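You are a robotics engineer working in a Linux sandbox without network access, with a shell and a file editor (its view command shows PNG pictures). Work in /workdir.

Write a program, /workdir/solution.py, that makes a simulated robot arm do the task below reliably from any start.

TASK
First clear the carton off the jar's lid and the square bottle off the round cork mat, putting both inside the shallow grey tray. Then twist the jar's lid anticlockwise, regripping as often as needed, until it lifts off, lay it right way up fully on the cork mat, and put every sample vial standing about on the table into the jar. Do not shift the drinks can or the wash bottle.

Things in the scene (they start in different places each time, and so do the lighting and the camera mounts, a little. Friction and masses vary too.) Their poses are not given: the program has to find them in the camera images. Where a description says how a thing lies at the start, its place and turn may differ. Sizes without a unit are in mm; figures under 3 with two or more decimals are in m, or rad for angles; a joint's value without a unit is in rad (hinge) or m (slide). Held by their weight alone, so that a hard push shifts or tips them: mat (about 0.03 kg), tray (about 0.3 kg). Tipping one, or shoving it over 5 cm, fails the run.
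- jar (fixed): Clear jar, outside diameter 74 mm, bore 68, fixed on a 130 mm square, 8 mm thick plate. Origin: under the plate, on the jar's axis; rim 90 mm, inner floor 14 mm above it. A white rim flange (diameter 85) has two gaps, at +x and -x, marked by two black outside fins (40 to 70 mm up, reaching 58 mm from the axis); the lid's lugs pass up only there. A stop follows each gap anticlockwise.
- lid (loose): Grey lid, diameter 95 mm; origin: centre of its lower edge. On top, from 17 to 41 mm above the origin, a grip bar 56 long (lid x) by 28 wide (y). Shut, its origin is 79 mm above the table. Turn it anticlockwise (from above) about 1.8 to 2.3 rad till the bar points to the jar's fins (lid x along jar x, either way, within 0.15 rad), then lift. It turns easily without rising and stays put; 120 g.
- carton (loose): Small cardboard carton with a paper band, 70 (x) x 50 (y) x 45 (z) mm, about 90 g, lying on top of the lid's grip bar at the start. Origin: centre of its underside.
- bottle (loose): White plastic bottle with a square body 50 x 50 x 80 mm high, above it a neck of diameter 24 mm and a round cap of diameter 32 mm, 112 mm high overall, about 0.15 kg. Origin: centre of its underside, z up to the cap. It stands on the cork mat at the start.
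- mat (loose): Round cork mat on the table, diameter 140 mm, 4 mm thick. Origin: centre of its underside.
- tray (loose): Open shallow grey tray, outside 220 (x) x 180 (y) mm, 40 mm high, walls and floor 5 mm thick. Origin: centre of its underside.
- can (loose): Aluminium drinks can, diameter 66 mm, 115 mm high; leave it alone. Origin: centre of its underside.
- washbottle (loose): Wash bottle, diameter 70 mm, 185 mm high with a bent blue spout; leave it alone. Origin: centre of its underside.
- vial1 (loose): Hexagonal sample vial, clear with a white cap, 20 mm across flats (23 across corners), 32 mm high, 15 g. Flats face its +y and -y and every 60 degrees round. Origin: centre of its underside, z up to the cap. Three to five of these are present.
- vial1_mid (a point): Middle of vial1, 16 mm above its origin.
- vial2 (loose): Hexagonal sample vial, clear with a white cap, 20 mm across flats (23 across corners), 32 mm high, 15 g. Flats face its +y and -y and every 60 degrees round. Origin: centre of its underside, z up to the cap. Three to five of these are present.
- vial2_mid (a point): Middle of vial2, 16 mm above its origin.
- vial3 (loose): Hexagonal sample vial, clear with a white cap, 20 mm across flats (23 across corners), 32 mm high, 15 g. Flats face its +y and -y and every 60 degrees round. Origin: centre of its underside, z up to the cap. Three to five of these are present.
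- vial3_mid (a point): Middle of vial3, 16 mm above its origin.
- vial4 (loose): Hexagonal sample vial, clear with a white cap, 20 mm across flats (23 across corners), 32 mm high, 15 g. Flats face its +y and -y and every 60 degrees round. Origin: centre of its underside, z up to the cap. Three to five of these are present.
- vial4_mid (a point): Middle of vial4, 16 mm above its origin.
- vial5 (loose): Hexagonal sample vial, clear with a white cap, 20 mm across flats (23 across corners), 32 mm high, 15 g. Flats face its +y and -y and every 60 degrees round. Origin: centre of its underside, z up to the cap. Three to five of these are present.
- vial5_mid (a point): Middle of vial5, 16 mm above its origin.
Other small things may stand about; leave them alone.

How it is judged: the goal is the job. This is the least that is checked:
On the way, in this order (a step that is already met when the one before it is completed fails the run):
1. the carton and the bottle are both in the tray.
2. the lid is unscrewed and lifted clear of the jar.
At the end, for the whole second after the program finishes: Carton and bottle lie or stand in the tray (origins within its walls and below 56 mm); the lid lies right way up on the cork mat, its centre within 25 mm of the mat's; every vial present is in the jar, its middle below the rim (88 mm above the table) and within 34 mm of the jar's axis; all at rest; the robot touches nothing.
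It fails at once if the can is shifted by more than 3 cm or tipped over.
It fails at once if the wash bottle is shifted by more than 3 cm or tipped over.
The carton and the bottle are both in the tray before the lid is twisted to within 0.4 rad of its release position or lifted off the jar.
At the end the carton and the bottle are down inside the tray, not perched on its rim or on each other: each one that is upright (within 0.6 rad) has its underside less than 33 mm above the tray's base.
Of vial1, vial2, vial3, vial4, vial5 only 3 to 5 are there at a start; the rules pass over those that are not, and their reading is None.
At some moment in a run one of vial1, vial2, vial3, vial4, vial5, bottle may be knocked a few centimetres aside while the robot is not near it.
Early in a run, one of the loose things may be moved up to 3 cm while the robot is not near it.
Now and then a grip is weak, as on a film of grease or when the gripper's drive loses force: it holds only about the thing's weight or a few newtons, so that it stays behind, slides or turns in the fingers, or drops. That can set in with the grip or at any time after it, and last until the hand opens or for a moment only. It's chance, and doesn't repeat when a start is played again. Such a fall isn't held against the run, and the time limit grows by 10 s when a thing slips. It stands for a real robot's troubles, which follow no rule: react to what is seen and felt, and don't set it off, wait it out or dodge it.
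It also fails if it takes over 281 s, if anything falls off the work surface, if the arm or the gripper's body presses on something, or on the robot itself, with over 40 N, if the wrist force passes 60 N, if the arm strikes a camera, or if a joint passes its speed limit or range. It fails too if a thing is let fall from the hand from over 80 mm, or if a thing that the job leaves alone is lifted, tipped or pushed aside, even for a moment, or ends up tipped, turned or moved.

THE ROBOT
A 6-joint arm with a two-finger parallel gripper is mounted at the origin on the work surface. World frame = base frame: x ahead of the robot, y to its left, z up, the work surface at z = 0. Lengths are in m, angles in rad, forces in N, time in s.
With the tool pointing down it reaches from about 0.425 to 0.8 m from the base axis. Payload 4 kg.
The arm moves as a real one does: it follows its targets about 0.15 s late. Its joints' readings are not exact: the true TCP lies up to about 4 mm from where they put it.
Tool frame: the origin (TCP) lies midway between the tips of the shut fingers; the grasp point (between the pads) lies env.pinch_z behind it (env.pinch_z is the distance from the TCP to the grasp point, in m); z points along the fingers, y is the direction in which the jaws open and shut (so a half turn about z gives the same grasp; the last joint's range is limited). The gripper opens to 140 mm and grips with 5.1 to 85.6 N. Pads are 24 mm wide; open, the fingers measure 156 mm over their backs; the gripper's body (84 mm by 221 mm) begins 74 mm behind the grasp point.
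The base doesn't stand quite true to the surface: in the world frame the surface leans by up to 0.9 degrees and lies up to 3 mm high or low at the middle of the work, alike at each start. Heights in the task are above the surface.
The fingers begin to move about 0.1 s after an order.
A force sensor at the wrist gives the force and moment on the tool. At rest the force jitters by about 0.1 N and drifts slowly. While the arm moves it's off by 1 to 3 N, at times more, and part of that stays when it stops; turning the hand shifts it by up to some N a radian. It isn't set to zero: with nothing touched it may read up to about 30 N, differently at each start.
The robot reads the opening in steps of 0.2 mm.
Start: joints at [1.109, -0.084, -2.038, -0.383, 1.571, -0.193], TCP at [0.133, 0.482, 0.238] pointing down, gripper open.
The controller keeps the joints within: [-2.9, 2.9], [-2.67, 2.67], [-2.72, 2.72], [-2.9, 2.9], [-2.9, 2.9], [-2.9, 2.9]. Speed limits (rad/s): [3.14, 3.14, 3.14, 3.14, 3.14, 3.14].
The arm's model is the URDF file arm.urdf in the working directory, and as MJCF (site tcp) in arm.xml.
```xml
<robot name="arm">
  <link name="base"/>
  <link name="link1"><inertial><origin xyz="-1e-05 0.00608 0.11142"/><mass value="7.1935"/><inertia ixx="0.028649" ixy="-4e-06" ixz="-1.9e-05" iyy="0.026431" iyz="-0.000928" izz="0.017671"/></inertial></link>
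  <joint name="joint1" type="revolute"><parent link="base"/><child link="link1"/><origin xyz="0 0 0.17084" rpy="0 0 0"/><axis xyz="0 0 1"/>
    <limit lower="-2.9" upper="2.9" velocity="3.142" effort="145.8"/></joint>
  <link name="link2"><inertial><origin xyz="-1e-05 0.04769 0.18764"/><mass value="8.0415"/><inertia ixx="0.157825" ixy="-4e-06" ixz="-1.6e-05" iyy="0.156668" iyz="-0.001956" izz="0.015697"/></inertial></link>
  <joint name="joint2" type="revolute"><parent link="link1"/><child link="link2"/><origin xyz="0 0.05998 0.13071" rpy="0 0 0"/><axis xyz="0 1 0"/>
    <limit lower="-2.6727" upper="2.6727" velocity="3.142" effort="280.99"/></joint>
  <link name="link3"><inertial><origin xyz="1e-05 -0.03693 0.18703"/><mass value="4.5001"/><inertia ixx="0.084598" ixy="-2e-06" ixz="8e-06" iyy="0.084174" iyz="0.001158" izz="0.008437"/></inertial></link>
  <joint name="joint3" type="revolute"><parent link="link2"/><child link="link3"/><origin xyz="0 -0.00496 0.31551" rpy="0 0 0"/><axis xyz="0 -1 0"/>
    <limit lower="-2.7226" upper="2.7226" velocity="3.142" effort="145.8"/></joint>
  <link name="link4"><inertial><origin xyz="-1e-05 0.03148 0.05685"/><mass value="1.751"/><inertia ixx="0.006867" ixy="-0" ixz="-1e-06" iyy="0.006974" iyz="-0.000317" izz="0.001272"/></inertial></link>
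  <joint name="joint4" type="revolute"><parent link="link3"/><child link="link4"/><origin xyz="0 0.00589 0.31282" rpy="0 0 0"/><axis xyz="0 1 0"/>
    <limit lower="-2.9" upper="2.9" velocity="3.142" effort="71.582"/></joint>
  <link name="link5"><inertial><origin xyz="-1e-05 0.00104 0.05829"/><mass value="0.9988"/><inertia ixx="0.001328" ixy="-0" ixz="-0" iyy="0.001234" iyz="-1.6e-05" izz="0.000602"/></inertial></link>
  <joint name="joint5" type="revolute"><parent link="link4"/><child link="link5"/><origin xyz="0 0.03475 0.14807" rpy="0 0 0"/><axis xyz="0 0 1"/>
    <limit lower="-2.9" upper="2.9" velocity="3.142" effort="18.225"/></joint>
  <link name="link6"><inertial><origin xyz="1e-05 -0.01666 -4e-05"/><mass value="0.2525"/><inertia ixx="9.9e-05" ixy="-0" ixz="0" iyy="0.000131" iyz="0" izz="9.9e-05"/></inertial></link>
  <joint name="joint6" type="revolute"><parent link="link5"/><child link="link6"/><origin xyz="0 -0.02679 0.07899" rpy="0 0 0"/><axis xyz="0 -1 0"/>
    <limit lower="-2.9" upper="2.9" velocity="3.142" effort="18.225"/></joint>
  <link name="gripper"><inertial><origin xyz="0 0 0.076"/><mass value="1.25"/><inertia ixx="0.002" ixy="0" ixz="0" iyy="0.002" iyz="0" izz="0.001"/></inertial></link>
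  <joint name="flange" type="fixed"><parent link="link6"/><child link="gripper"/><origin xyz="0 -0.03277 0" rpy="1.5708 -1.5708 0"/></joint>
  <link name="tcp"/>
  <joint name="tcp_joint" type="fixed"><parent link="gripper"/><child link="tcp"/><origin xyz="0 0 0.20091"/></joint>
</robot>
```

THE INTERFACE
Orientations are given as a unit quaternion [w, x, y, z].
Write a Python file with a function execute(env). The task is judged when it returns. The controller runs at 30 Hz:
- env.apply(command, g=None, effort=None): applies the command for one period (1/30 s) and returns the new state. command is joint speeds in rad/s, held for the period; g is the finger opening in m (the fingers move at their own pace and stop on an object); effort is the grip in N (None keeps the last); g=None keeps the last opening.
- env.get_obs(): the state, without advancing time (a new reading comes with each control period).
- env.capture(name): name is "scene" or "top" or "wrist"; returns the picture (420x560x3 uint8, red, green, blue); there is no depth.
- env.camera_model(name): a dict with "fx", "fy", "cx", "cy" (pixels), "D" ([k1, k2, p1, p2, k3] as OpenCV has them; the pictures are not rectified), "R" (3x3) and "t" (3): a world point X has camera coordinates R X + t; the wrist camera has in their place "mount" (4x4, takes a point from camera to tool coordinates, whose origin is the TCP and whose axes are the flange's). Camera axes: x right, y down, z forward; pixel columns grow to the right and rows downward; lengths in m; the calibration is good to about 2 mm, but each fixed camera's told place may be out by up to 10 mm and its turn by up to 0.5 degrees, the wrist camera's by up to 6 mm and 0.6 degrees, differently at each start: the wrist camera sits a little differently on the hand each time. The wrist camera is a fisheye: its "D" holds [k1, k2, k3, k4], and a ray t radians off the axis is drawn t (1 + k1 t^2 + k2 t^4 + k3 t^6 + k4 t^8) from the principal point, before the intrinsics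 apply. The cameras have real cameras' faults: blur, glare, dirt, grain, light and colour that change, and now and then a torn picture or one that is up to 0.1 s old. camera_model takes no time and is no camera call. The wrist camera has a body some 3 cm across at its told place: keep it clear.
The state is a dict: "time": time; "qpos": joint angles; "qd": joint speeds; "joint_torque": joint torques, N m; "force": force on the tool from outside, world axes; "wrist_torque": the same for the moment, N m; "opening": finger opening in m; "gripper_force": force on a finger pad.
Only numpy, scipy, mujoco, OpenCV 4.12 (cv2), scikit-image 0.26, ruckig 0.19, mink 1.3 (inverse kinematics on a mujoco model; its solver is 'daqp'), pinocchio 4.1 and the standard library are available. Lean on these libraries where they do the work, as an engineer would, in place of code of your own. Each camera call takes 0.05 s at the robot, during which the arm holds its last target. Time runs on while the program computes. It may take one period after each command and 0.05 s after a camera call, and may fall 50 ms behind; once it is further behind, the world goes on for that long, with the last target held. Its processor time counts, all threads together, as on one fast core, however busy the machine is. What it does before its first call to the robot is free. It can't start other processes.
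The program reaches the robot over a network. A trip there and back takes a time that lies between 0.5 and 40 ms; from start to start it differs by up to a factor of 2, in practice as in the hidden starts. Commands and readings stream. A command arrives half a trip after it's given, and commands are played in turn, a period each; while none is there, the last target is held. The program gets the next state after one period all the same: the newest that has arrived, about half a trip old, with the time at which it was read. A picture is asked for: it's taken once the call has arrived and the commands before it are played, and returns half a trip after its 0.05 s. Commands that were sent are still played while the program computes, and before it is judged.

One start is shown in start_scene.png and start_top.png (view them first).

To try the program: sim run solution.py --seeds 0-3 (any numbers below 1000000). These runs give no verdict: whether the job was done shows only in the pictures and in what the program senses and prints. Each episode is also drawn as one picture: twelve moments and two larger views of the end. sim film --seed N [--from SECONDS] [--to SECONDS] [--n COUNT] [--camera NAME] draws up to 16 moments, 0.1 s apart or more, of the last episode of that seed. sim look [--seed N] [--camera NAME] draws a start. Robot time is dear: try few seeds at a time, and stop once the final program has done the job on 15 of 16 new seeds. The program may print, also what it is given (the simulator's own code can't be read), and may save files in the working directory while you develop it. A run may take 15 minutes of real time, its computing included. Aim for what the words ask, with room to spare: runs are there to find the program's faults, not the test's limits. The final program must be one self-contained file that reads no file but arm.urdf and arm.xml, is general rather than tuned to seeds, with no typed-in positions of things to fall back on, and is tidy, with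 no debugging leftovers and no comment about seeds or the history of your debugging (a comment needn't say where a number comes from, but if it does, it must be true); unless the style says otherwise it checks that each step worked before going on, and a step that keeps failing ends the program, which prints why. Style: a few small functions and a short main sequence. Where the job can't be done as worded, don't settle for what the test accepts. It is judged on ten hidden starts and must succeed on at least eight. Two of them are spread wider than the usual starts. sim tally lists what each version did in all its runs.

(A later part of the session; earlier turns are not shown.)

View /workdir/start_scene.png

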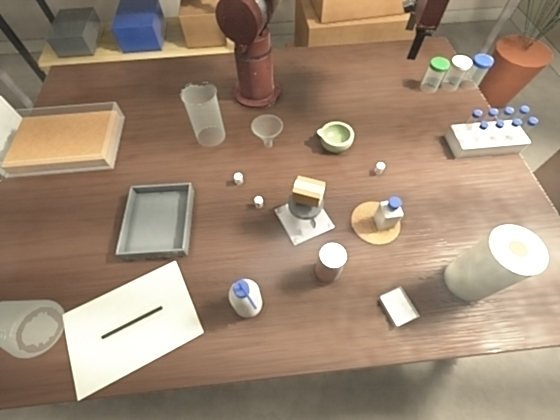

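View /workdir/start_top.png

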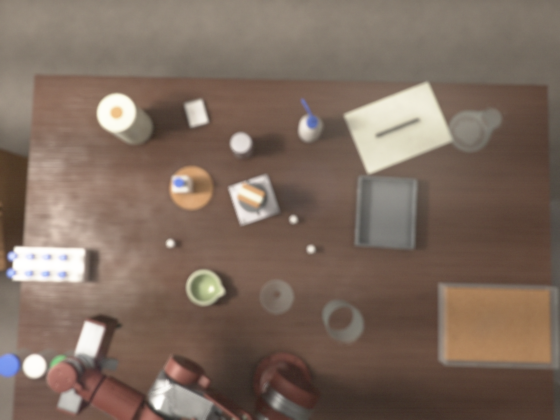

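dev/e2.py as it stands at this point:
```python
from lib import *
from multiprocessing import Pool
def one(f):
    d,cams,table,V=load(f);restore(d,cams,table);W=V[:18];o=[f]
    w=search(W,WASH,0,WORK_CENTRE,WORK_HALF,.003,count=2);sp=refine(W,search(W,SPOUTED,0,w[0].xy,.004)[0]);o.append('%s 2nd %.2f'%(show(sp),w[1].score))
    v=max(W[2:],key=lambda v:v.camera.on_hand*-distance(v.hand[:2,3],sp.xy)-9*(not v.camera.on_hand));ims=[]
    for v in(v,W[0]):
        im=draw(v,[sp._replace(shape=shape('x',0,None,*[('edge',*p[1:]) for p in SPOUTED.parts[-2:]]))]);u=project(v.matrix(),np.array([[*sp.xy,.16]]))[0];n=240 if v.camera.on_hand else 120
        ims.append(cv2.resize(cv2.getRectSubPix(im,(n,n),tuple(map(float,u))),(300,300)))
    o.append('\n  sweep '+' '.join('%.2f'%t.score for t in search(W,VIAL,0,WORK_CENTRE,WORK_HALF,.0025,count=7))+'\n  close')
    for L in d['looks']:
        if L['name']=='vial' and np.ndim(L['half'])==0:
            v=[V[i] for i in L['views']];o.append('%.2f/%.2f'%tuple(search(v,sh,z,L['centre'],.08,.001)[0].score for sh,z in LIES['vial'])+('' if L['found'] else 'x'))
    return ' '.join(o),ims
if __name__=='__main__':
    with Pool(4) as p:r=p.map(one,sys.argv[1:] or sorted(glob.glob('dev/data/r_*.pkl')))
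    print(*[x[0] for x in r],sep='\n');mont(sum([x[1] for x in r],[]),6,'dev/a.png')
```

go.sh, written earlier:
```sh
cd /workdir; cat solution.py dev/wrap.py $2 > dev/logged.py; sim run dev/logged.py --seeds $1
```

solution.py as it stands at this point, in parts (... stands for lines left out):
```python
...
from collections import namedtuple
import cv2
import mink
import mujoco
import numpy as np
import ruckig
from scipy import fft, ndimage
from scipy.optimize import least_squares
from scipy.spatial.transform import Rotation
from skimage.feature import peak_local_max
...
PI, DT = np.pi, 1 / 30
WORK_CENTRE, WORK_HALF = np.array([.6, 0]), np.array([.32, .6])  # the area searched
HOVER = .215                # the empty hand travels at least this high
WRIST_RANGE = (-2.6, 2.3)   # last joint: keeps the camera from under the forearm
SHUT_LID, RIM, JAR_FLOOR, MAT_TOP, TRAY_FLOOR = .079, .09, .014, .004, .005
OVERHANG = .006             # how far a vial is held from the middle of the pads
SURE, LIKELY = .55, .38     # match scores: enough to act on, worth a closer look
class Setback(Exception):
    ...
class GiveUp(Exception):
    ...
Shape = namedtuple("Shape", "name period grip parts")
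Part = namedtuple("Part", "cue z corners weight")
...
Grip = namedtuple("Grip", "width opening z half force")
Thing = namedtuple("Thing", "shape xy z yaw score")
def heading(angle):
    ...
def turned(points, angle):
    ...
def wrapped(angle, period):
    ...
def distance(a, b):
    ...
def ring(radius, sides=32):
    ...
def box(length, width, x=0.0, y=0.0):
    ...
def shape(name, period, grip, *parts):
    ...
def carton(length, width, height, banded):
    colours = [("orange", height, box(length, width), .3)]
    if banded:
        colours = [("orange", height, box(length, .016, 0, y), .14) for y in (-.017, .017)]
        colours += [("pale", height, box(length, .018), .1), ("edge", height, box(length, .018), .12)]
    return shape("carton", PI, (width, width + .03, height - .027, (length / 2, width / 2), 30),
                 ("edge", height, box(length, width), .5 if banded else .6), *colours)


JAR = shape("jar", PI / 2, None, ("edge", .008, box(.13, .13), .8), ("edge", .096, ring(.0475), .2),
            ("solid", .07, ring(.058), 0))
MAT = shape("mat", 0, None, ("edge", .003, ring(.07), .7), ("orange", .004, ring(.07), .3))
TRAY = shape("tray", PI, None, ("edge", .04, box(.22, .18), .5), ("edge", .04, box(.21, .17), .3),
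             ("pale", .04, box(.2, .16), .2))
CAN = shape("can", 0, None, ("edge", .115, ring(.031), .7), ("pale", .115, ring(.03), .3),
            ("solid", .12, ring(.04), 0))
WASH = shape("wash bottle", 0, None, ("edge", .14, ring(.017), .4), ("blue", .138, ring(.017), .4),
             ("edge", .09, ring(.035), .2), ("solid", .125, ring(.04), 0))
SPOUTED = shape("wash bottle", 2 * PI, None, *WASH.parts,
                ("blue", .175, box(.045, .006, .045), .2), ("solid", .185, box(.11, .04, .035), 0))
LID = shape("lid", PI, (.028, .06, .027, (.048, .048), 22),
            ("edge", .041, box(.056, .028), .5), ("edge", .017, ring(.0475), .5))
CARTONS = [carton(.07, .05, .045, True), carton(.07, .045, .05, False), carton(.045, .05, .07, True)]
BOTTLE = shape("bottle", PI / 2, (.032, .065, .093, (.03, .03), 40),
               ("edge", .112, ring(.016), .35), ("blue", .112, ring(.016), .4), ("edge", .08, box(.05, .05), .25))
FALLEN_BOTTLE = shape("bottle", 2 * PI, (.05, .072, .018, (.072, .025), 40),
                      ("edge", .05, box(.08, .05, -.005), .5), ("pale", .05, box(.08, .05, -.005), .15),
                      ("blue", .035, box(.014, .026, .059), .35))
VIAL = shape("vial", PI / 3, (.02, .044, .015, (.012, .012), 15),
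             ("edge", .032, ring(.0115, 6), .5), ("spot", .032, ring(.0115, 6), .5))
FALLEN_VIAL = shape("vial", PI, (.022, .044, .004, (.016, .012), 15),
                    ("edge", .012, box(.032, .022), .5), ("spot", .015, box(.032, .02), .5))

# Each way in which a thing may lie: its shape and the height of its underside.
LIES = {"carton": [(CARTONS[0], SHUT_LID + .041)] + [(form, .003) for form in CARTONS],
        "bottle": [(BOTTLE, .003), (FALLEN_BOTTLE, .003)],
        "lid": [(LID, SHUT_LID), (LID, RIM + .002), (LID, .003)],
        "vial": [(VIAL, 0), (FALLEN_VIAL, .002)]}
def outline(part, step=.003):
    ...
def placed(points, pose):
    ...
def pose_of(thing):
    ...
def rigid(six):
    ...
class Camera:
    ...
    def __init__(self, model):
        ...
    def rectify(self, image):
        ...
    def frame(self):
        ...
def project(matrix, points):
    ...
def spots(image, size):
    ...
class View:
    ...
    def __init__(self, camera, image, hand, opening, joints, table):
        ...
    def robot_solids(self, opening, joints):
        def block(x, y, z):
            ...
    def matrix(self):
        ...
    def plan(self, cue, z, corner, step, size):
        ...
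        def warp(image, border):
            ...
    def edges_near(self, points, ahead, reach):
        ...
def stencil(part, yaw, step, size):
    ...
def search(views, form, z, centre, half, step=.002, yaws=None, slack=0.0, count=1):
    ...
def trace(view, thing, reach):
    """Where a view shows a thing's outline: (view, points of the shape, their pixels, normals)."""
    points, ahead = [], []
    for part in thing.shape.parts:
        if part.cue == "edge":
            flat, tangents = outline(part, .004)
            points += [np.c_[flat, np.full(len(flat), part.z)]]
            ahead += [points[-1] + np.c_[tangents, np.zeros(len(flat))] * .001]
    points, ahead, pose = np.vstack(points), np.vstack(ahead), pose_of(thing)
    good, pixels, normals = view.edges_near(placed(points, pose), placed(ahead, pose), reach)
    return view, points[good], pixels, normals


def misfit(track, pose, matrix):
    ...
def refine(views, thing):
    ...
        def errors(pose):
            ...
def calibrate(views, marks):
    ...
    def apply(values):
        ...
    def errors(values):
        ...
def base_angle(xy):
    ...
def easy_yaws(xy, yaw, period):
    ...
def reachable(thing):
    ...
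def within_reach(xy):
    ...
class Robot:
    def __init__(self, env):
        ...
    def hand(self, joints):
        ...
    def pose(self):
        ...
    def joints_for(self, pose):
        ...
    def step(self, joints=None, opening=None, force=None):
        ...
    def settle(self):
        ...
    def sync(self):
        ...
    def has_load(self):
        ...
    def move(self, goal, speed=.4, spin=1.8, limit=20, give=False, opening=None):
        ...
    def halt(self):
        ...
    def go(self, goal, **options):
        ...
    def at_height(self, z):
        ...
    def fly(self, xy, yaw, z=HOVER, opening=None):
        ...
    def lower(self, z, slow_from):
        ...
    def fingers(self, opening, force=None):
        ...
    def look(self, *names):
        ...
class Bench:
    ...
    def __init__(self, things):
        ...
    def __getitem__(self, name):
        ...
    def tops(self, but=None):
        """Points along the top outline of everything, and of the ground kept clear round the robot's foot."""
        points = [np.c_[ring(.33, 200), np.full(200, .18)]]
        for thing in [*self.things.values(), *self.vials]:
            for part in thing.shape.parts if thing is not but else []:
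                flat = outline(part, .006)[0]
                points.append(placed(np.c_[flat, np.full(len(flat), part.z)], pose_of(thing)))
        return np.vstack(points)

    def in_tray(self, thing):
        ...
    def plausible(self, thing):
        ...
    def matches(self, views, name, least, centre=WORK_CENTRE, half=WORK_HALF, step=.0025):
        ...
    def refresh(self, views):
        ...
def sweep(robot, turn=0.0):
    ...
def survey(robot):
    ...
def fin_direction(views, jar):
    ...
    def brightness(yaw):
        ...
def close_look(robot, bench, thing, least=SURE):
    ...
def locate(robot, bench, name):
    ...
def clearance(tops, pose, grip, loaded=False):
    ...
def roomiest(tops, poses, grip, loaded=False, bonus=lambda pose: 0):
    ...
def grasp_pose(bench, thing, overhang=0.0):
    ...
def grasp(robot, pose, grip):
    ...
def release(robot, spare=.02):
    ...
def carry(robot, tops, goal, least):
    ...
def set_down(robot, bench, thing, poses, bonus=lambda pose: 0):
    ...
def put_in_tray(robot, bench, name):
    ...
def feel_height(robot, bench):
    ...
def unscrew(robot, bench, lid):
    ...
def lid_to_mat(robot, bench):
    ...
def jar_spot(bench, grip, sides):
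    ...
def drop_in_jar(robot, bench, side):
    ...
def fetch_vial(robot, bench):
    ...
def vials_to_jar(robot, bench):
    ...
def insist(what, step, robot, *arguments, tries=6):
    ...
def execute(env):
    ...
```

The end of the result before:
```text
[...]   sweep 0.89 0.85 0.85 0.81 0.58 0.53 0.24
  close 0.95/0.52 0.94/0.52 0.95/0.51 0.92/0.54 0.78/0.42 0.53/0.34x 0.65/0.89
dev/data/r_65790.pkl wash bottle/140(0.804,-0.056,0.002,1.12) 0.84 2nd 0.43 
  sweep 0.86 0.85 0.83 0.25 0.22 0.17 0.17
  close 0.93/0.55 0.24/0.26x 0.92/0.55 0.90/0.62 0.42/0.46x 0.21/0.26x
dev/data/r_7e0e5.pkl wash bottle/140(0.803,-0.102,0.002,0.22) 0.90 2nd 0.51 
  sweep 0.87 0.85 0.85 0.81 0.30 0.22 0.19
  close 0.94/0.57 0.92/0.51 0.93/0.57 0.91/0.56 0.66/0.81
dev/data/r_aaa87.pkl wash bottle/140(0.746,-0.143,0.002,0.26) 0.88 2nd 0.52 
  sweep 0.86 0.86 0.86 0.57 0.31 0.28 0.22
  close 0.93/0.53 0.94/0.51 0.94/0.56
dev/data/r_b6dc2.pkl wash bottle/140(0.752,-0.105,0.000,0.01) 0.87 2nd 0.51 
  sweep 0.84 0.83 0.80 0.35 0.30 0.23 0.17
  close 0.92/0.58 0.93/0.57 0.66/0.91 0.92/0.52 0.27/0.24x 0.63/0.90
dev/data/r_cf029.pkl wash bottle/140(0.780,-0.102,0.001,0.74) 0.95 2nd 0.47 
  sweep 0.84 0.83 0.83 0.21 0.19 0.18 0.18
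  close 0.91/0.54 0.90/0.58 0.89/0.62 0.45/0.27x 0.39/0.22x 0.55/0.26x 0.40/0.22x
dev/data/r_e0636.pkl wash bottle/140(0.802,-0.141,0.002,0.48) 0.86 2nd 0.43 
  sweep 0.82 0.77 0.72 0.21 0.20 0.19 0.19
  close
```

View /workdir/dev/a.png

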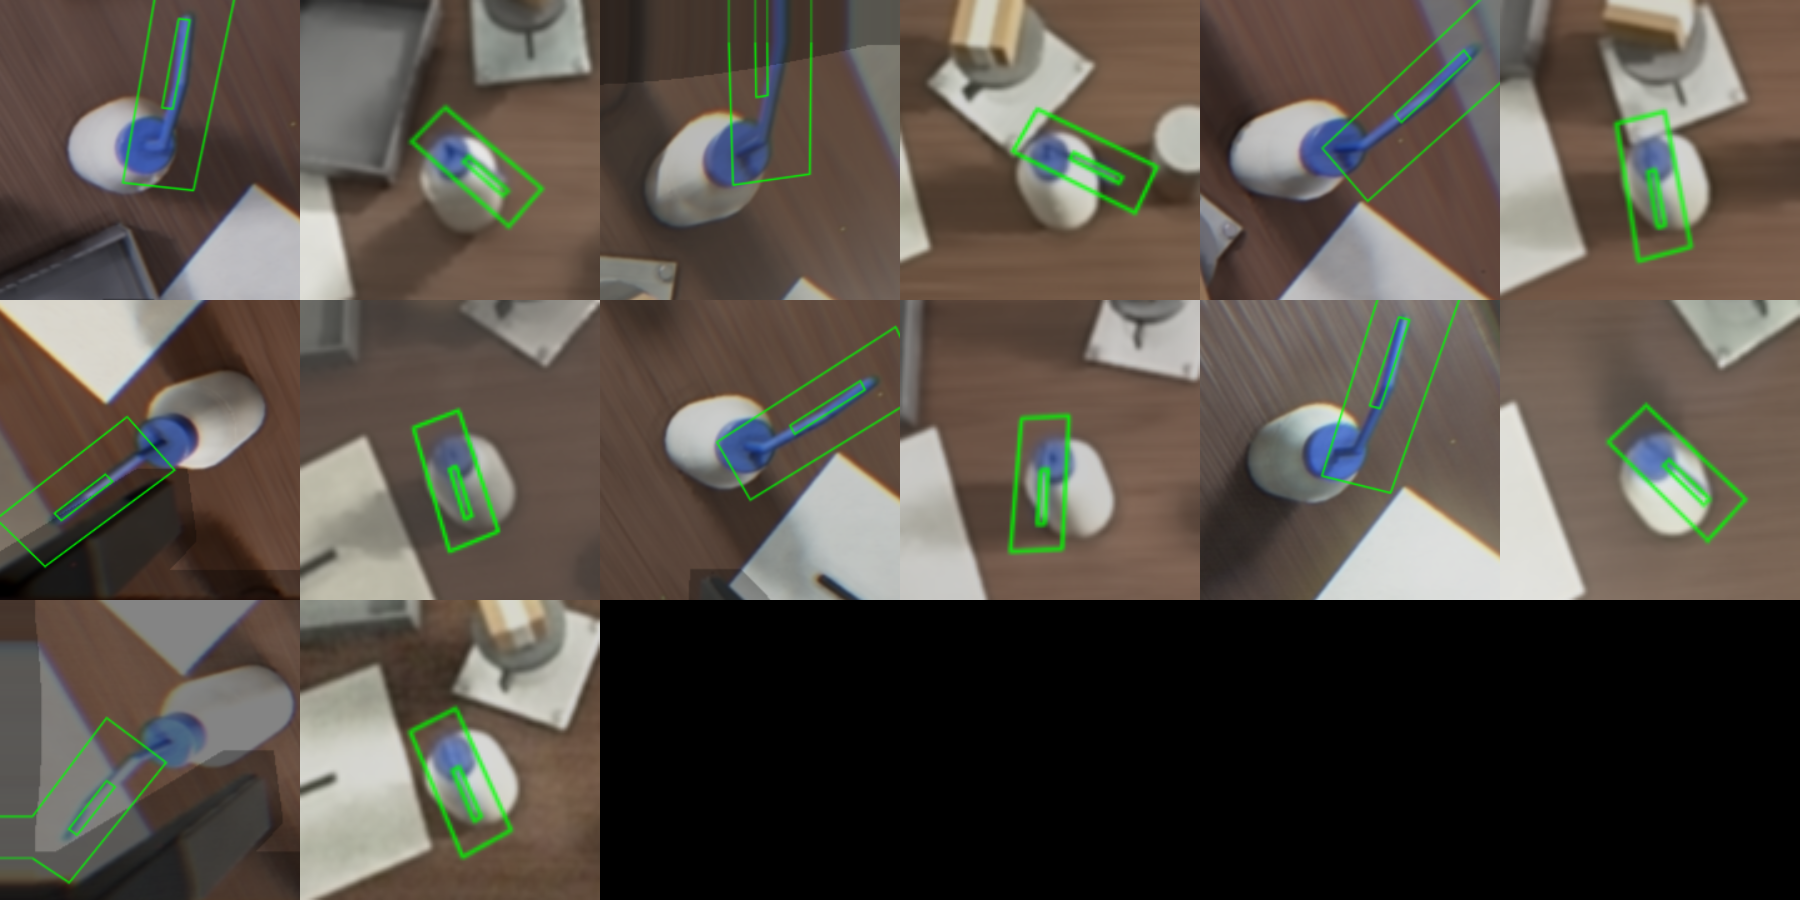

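```bash
cd /workdir; export OMP_NUM_THREADS=1 OPENBLAS_NUM_THREADS=1; python - <<'E'
s=open('solution.py').read()
def R(a,b):
    global s
    assert s.count(a)==1,(s.count(a),a);s=s.replace(a,b)
R('''("spot", .032, ring(.0115, 6), .5))''','''("spot", .032, ring(.0115, 6), .5),
             ("green", .032, ring(.025), -.4))''')
R('''("spot", .015, box(.032, .02), .5))''','''("spot", .015, box(.032, .02), .5),
                    ("green", .015, ring(.025), -.4))''')
R('''                     "pale":''','''                     "green": (green - np.maximum(red, blue)) / (green + .1) / .08,
                     "pale":''')
R('''            for part in thing.shape.parts if thing is not but else []:
                flat = outline(part, .006)[0]
                points.append(placed(np.c_[flat, np.full(len(flat), part.z)], pose_of(thing)))
''','''            for part in thing.shape.parts:
                if thing is not but and part.cue in ("edge", "solid", "blue"):
                    flat = outline(part, .006)[0]
                    points.append(placed(np.c_[flat, np.full(len(flat), part.z)], pose_of(thing)))
''')
open('solution.py','w').write(s)
E
python dev/e2.py;  time sh dev/go.sh 14,15,24,0 | cut -c1-300
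```

```text
dev/data/r_64200.pkl wash bottle/140(0.753,-0.081,0.003,0.89) 0.89 2nd 0.47 
  sweep 0.92 0.88 0.87 0.83 0.60 0.35 0.25
  close 0.95/0.53 0.94/0.52 0.95/0.51 0.92/0.55 0.78/0.42 0.27/0.18x 0.65/0.89
dev/data/r_65790.pkl wash bottle/140(0.804,-0.056,0.002,1.12) 0.84 2nd 0.43 
  sweep 0.87 0.86 0.85 0.24 0.22 0.17 0.17
  close 0.93/0.55 0.24/0.25x 0.92/0.55 0.91/0.62 0.42/0.44x 0.20/0.25x
dev/data/r_7e0e5.pkl wash bottle/140(0.803,-0.102,0.002,0.22) 0.90 2nd 0.51 
  sweep 0.88 0.87 0.85 0.82 0.30 0.22 0.20
  close 0.94/0.58 0.92/0.51 0.93/0.58 0.91/0.56 0.67/0.81
dev/data/r_aaa87.pkl wash bottle/140(0.746,-0.143,0.002,0.26) 0.88 2nd 0.52 
  sweep 0.89 0.89 0.88 0.37 0.31 0.23 0.21
  close 0.94/0.54 0.94/0.51 0.95/0.56
dev/data/r_b6dc2.pkl wash bottle/140(0.752,-0.105,0.000,0.01) 0.87 2nd 0.51 
  sweep 0.86 0.86 0.82 0.23 0.20 0.17 0.17
  close 0.93/0.58 0.93/0.57 0.66/0.90 0.92/0.52 0.27/0.24x 0.62/0.89
dev/data/r_cf029.pkl wash bottle/140(0.780,-0.102,0.001,0.74) 0.95 2nd 0.47 
  sweep 0.84 0.84 0.84 0.20 0.18 0.17 0.17
  close 0.91/0.54 0.90/0.58 0.88/0.61 0.42/0.23x 0.08/0.15x 0.51/0.23x 0.08/0.14x
dev/data/r_e0636.pkl wash bottle/140(0.802,-0.141,0.002,0.48) 0.86 2nd 0.43 
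  sweep 0.85 0.79 0.73 0.19 0.19 0.18 0.17
  close
seed 14: ran (160.49 s, 9.23 s of it while the program computed)
  peaks (forces smoothed over 0.04 s; joint_speed as a share of its limit): {'wrist_N': 17.82, 'joint_speed': 0.7}
  printed:
       [14.7] SWEEP 0 vial(0.557,-0.030,0.000,0.15) 0.89; vial(0.575,0.027,0.000,0.90) 0.87; vial(0.525,0.310,0.000,0.15) 0.87; vial(0.495,0.392,0.000,0.15) 0.86; vial(0.445,-0.093,0.000,0.15) 0.85
       [14.7] jar(0.672,-0.101,0.000,1.52) 0.69; mat(0.479,0.130,0.000,-0.01) 0.81; tray(0.414,-0.360,0.000,0.07) 0.83; can(0.776,0.145,0.000,0.01) 0.98; wash bottle(0.830,-0.075,0.000,0.35) 0.93; carton/45(0.671,-0.100,0.120,0.74) 0.69; bottle(0.489,0.142,0.004,0.18) 0.77; lid(0.672,-0.101,0.079,1.
       [14.7] table [-0.0007 -0.0075 -0.007 ] wrist [-0.0007 -0.0019 -0.0013 -0.0017  0.0001  0.0047]
       [22.9] see 1 carton/45(0.672,-0.101,0.120,0.75) 0.70
       [26.8]   grasp [ 0.672 -0.1    0.141  0.729] open 0.0497 f 30.0
       [31.5]   release [ 0.365 -0.363  0.026  0.065] open 0.0497 f 30.0 th 0.0000
       [35.2] see 2 carton/45(0.365,-0.365,0.003,0.07) 0.74
     35.2 s  done: put the carton in the tray
       [39.0] see 3 bottle(0.489,0.142,0.003,0.17) 0.87
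       [43.0]   grasp [0.489 0.142 0.095 0.193] open 0.0312 f 40.0
       [48.2]   release [ 0.466 -0.382  0.097 -1.506] open 0.0312 f 40.0 th 0.0000
       [51.7] see 4 bottle(0.466,-0.382,0.003,0.08) 0.92
     51.7 s  done: put the bottle in the tray
     57.9 s  done: feel the lid's height
       [60.7] see 5 lid(0.672,-0.101,0.079,1.19) 0.68
       [66.6]   grasp [ 0.672 -0.101  0.106 -1.981] open 0.0278 f 22.0
       [75.4]   release [0.48  0.13  0.031 0.   ] open 0.0278 f 22.0 th 0.0002
       [79.1] see 6 lid(0.482,0.130,0.003,0.00) 0.83
     79.1 s  done: move the lid to the mat
       [81.8] see 7 vial(0.557,-0.030,0.000,0.06) 0.94; vial(0.545,0.050,0.000,0.93) 0.61
       [86.2]   grasp [ 0.552 -0.031  0.016  0.062] open 0.0197 f 15.0
       [90.9]   release [ 0.682 -0.105  0.052 -0.393] open 0.0197 f 15.0 th 0.0002
       [94.7] see 8 vial(0.545,0.056,0.000,0.93) 0.92
       [99.8]   grasp [ 0.547  0.05   0.016 -1.176] open 0.0197 f 15.0
       [104.7]   release [ 0.662 -0.097  0.052 -0.393] open 0.0197 f 15.0 th 0.0002
       [108.5] see 9 
       [111.6] see 10 vial(0.525,0.311,0.000,0.99) 0.89; vial(0.495,0.390,0.000,0.29) 0.73
       [116.1]   grasp [ 0.531  0.311  0.015 -0.041] open 0.0197 f 15.0
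       [121.7]   release [ 0.668 -0.111  0.052  1.178] open 0.0197 f 15.0 th 0.0002
       [126.5] see 11 vial(0.493,0.394,0.000,0.23) 0.89
       [130.8]   grasp [0.487 0.392 0.014 0.221] open 0.0197 f 15.0
       [136.9]   release [ 0.682 -0.093  0.063  0.786] open 0.0197 f 15.0 th 0.0002
       [141.4] see 12 vial(0.443,-0.095,0.000,0.29) 0.92
       [146.0]   grasp [ 0.448 -0.098  0.014 -0.748] open 0.0197 f 15.0
       [151.2]   release [ 0.663 -0.105  0.062  0.393] open 0.0197 f 15.0 th 0.0002
       [158.5] SWEEP 13 
    158.5 s  done: put the vials in the jar
    dev/data/r_3adf8.pkl
seed 15: ran (169.19 s, 9.43 s of it while the program computed)
  peaks (forces smoothed over 0.04 s; joint_speed as a share of its limit): {'wrist_N': 44.81, 'joint_speed': 0.75}
  printed:
       [14.8] SWEEP 0 vial(0.570,0.075,0.000,0.15) 0.91; vial(0.455,-0.037,0.000,0.15) 0.87; vial(0.453,0.015,0.000,0.90) 0.84; vial(0.455,0.275,0.000,0.90) 0.84; vial(0.395,0.240,0.000,0.90) 0.82
       [14.8] jar(0.595,-0.074,0.000,1.00) 0.68; mat(0.611,0.321,0.000,-0.01) 0.79; tray(0.451,-0.308,0.000,0.03) 0.84; can(0.787,0.131,0.000,-0.09) 0.95; wash bottle(0.781,-0.135,0.000,0.27) 0.96; carton/45(0.595,-0.076,0.120,0.83) 0.70; bottle(0.626,0.326,0.004,1.50) 0.74; lid(0.595,-0.074,0.079,0
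       [14.8] table [-0.0004 -0.0049 -0.0085] wrist [ 0.005   0.0015 -0.      0.0065  0.0017  0.0079]
       [22.9] see 1 carton/45(0.595,-0.076,0.120,0.82) 0.74
       [26.9]   grasp [ 0.596 -0.076  0.141  0.82 ] open 0.0497 f 30.0
       [31.2]   release [ 0.401 -0.31   0.027  0.028] open 0.0497 f 30.0 th 0.0000
       [34.9] see 2 carton/45(0.401,-0.310,0.003,0.00) 0.78
     34.9 s  done: put the carton in the tray
       [39.0] see 3 bottle(0.626,0.328,0.003,1.49) 0.86
       [43.1]   grasp [ 0.626  0.327  0.096 -0.059] open 0.0312 f 40.0
       [49.5]   release [ 0.503 -0.333  0.1    0.028] open 0.0312 f 40.0 th 0.0000
       [53.1] see 4 bottle(0.503,-0.333,0.003,0.08) 0.87; bottle/50(0.513,-0.363,0.003,3.16) 0.61; bottle/50(0.493,-0.281,0.003,0.00) 0.56
     53.1 s  done: put the bottle in the tray
     58.5 s  done: feel the lid's height
       [61.5] see 5 lid(0.595,-0.074,0.079,0.50) 0.71
       [65.5]   grasp [ 0.595 -0.074  0.106  0.48 ] open 0.0278 f 22.0
       [69.0]   release [ 0.593 -0.073  0.106  2.316] open 0.0278 f 22.0 th -0.0015
       [73.5] see 6 lid(0.597,-0.074,0.079,2.32) 0.69
       [78.4]   grasp [ 0.597 -0.074  0.106 -0.84 ] open 0.0280 f 21.9
       [85.2]   release [0.612 0.321 0.031 0.393] open 0.0280 f 21.9 th -0.0015
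       [89.1] see 7 lid(0.612,0.321,0.003,0.38) 0.82
     89.1 s  done: move the lid to the mat
       [92.1] see 8 vial(0.570,0.075,0.000,0.29) 0.94
       [96.6]   grasp [ 0.565  0.079  0.016 -0.771] open 0.0197 f 15.0
       [101.4]   release [ 0.605 -0.078  0.052 -0.393] open 0.0197 f 15.0 th -0.0015
       [105.3] see 9 vial(0.453,-0.038,0.000,0.12) 0.93; vial(0.453,0.015,0.000,0.64) 0.93
       [109.7]   grasp [ 0.456 -0.043  0.014 -0.945] open 0.0197 f 15.0
       [114.4]   release [ 0.585 -0.07   0.052 -0.393] open 0.0197 f 15.0 th -0.0015
       [118.2] see 10 vial(0.453,0.015,0.000,0.64) 0.93
       [122.5]   grasp [ 0.447  0.018  0.015 -0.415] open 0.0200 f 15.0
       [127.8]   release [ 0.599 -0.064  0.052  1.178] open 0.0200 f 15.0 th -0.0015
       [132.2] see 11 vial(0.453,0.276,0.000,0.76) 0.90; vial(0.458,0.203,0.000,0.64) 0.84
       [137.2]   grasp [0.457 0.28  0.013 0.752] open 0.0197 f 15.0
       [142.6]   release [ 0.591 -0.084  0.052  1.178] open 0.0197 f 15.0 th -0.0015
       [146.9] see 12 vial(0.458,0.204,0.000,0.64) 0.87
       [151.2]   grasp [0.453 0.199 0.013 0.645] open 0.0200 f 15.0
       [156.7]   release [ 0.608 -0.07   0.062  0.393] open 0.0200 f 15.0 th -0.0015
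       [161.1] see 13 
       [167.2] SWEEP 14 
    167.2 s  done: put the vials in the jar
    dev/data/r_7e460.pkl
seed 24: ran (100.6 s, 12.26 s of it while the program computed)
  peaks (forces smoothed over 0.04 s; joint_speed as a share of its limit): {'wrist_N': 16.08, 'joint_speed': 0.79}
  printed:
       [14.7] SWEEP 0 vial(0.470,-0.078,0.000,0.15) 0.85; vial(0.500,-0.020,0.000,0.90) 0.84; vial(0.578,0.345,0.000,0.90) 0.82; vial(0.530,0.032,0.000,0.15) 0.81; vial(0.475,0.363,0.000,0.90) 0.76
       [14.7] jar(0.692,0.022,0.000,1.49) 0.74; mat(0.531,0.198,0.000,-0.00) 0.81; tray(0.459,-0.220,0.000,0.13) 0.84; can(0.732,0.157,0.000,0.00) 0.96; wash bottle(0.818,-0.096,0.000,0.05) 0.94; carton/45(0.689,0.020,0.120,0.76) 0.74; bottle(0.552,0.199,0.004,1.15) 0.65; lid(0.692,0.022,0.079,1.01)
       [14.7] table [-0.0029 -0.0049 -0.0088] wrist [ 0.0048  0.0047 -0.0019 -0.0049  0.0003  0.01  ]
       [23.1] see 1 carton/45(0.690,0.020,0.120,0.75) 0.76
       [27.0]   grasp [0.691 0.02  0.143 0.768] open 0.0497 f 29.9
       [31.5]   release [ 0.41  -0.226  0.028  0.131] open 0.0497 f 29.9 th 0.0000
       [35.1] see 2 
       [41.3] SWEEP 3 carton/45(0.409,-0.225,0.003,0.10) 0.75; carton/50(0.280,-0.540,0.003,1.57) 0.47; carton/70(0.289,-0.519,0.003,1.57) 0.47; carton/50(0.280,-0.579,0.003,1.57) 0.41
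       [45.6] see 4 
     45.6 s  put the carton in the tray: can't see the carton
       [48.2] see 5 
       [54.5] SWEEP 6 carton/45(0.409,-0.225,0.003,0.10) 0.76; carton/70(0.289,-0.519,0.003,1.57) 0.47; carton/50(0.280,-0.540,0.003,1.57) 0.46; carton/50(0.280,-0.579,0.003,1.57) 0.40
       [58.9] see 7 
     58.9 s  put the carton in the tray: can't see the carton
       [61.5] see 8 
       [67.9] SWEEP 9 carton/45(0.409,-0.225,0.003,0.10) 0.75; carton/50(0.280,-0.540,0.003,1.57) 0.47; carton/70(0.289,-0.519,0.003,1.57) 0.47; carton/50(0.280,-0.579,0.003,1.57) 0.41
       [72.2] see 10 
     72.2 s  put the carton in the tray: can't see the carton
       [74.7] see 11 
       [81.2] SWEEP 12 carton/45(0.409,-0.225,0.003,0.10) 0.75; carton/70(0.289,-0.519,0.003,1.57) 0.47; carton/50(0.280,-0.540,0.003,1.57) 0.46; carton/50(0.280,-0.579,0.003,1.57) 0.41
       [85.5] see 13 
     85.5 s  put the carton in the tray: can't see the carton
       [88.0] see 14 
       [94.3] SWEEP 15 carton/45(0.409,-0.225,0.003,0.10) 0.75; carton/70(0.289,-0.519,0.003,1.57) 0.47; carton/50(0.280,-0.540,0.003,1.57) 0.47; carton/50(0.280,-0.579,0.003,1.57) 0.41
       [98.8] see 16 
     98.8 s  put the carton in the tray: can't see the carton
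    Stopped: could not put the carton in the tray: can't see the carton
    dev/data/r_3605b.pkl
seed 0: ran (102.68 s, 12.03 s of it while the program computed)
  peaks (forces smoothed over 0.04 s; joint_speed as a share of its limit): {'wrist_N': 14.62, 'joint_speed': 0.63}
  printed:
       [14.8] SWEEP 0 vial(0.580,0.115,0.000,0.15) 0.85; vial(0.477,0.258,0.000,0.15) 0.79; vial(0.522,0.302,0.000,0.15) 0.73
       [14.8] jar(0.661,-0.098,0.000,1.23) 0.72; mat(0.657,0.198,0.000,-0.03) 0.74; tray(0.526,-0.330,0.000,0.11) 0.83; can(0.805,0.133,0.000,-0.01) 0.91; wash bottle(0.802,-0.141,0.000,0.48) 0.86; carton/45(0.661,-0.100,0.120,0.39) 0.70; bottle(0.666,0.176,0.004,0.33) 0.64; lid(0.661,-0.098,0.079,0
       [14.8] table [-0.0008 -0.004  -0.0102] wrist [-0.0003 -0.0009 -0.0011  0.0042 -0.0001  0.0107]
       [23.2] see 1 carton/45(0.661,-0.100,0.120,0.41) 0.76
       [27.1]   grasp [ 0.662 -0.1    0.141  0.386] open 0.0497 f 30.0
       [31.4]   release [ 0.477 -0.336  0.028  0.112] open 0.0497 f 30.0 th 0.0000
       [35.2] see 2 
       [41.5] SWEEP 3 carton/45(0.475,-0.336,0.003,0.10) 0.54; carton/50(0.280,-0.537,0.003,1.57) 0.41; carton/50(0.280,-0.573,0.003,1.57) 0.32
       [46.1] see 4 
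     46.1 s  put the carton in the tray: can't see the carton
       [48.7] see 5 
       [55.1] SWEEP 6 carton/45(0.475,-0.336,0.003,0.10) 0.54; carton/50(0.280,-0.537,0.003,1.57) 0.41; carton/50(0.280,-0.576,0.003,1.57) 0.33
       [59.9] see 7 
     59.9 s  put the carton in the tray: can't see the carton
       [62.4] see 8 
       [68.9] SWEEP 9 carton/45(0.475,-0.336,0.003,0.10) 0.54; carton/50(0.280,-0.537,0.003,1.57) 0.43; carton/50(0.280,-0.570,0.003,1.57) 0.35
       [73.6] see 10 
     73.6 s  put the carton in the tray: can't see the carton
       [76.2] see 11 
       [82.6] SWEEP 12 carton/45(0.475,-0.336,0.003,0.10) 0.54; carton/50(0.280,-0.537,0.003,1.57) 0.41; carton/50(0.280,-0.570,0.003,1.57) 0.32
       [87.2] see 13 
     87.2 s  put the carton in the tray: can't see the carton
       [89.8] see 14 
       [96.2] SWEEP 15 carton/45(0.475,-0.336,0.003,0.10) 0.53; carton/50(0.280,-0.537,0.003,1.57) 0.43; carton/50(0.280,-0.573,0.003,1.57) 0.36
       [100.8] see 16 
    100.8 s  put the carton in the tray: can't see the carton
    Stopped: could not put the carton in the tray: can't see the carton
    dev/data/r_e0636.pkl
seed 0 drawn, picture: /workdir/pics/film_19_0.png
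seed 14 drawn, picture: /workdir/pics/film_19_14.png
seed 15 drawn, picture: /workdir/pics/film_19_15.png
seed 24 drawn, picture: /workdir/pics/film_19_24.png
4 run

real	3m9.322s
user	0m0.035s
sys	0m0.006s
```

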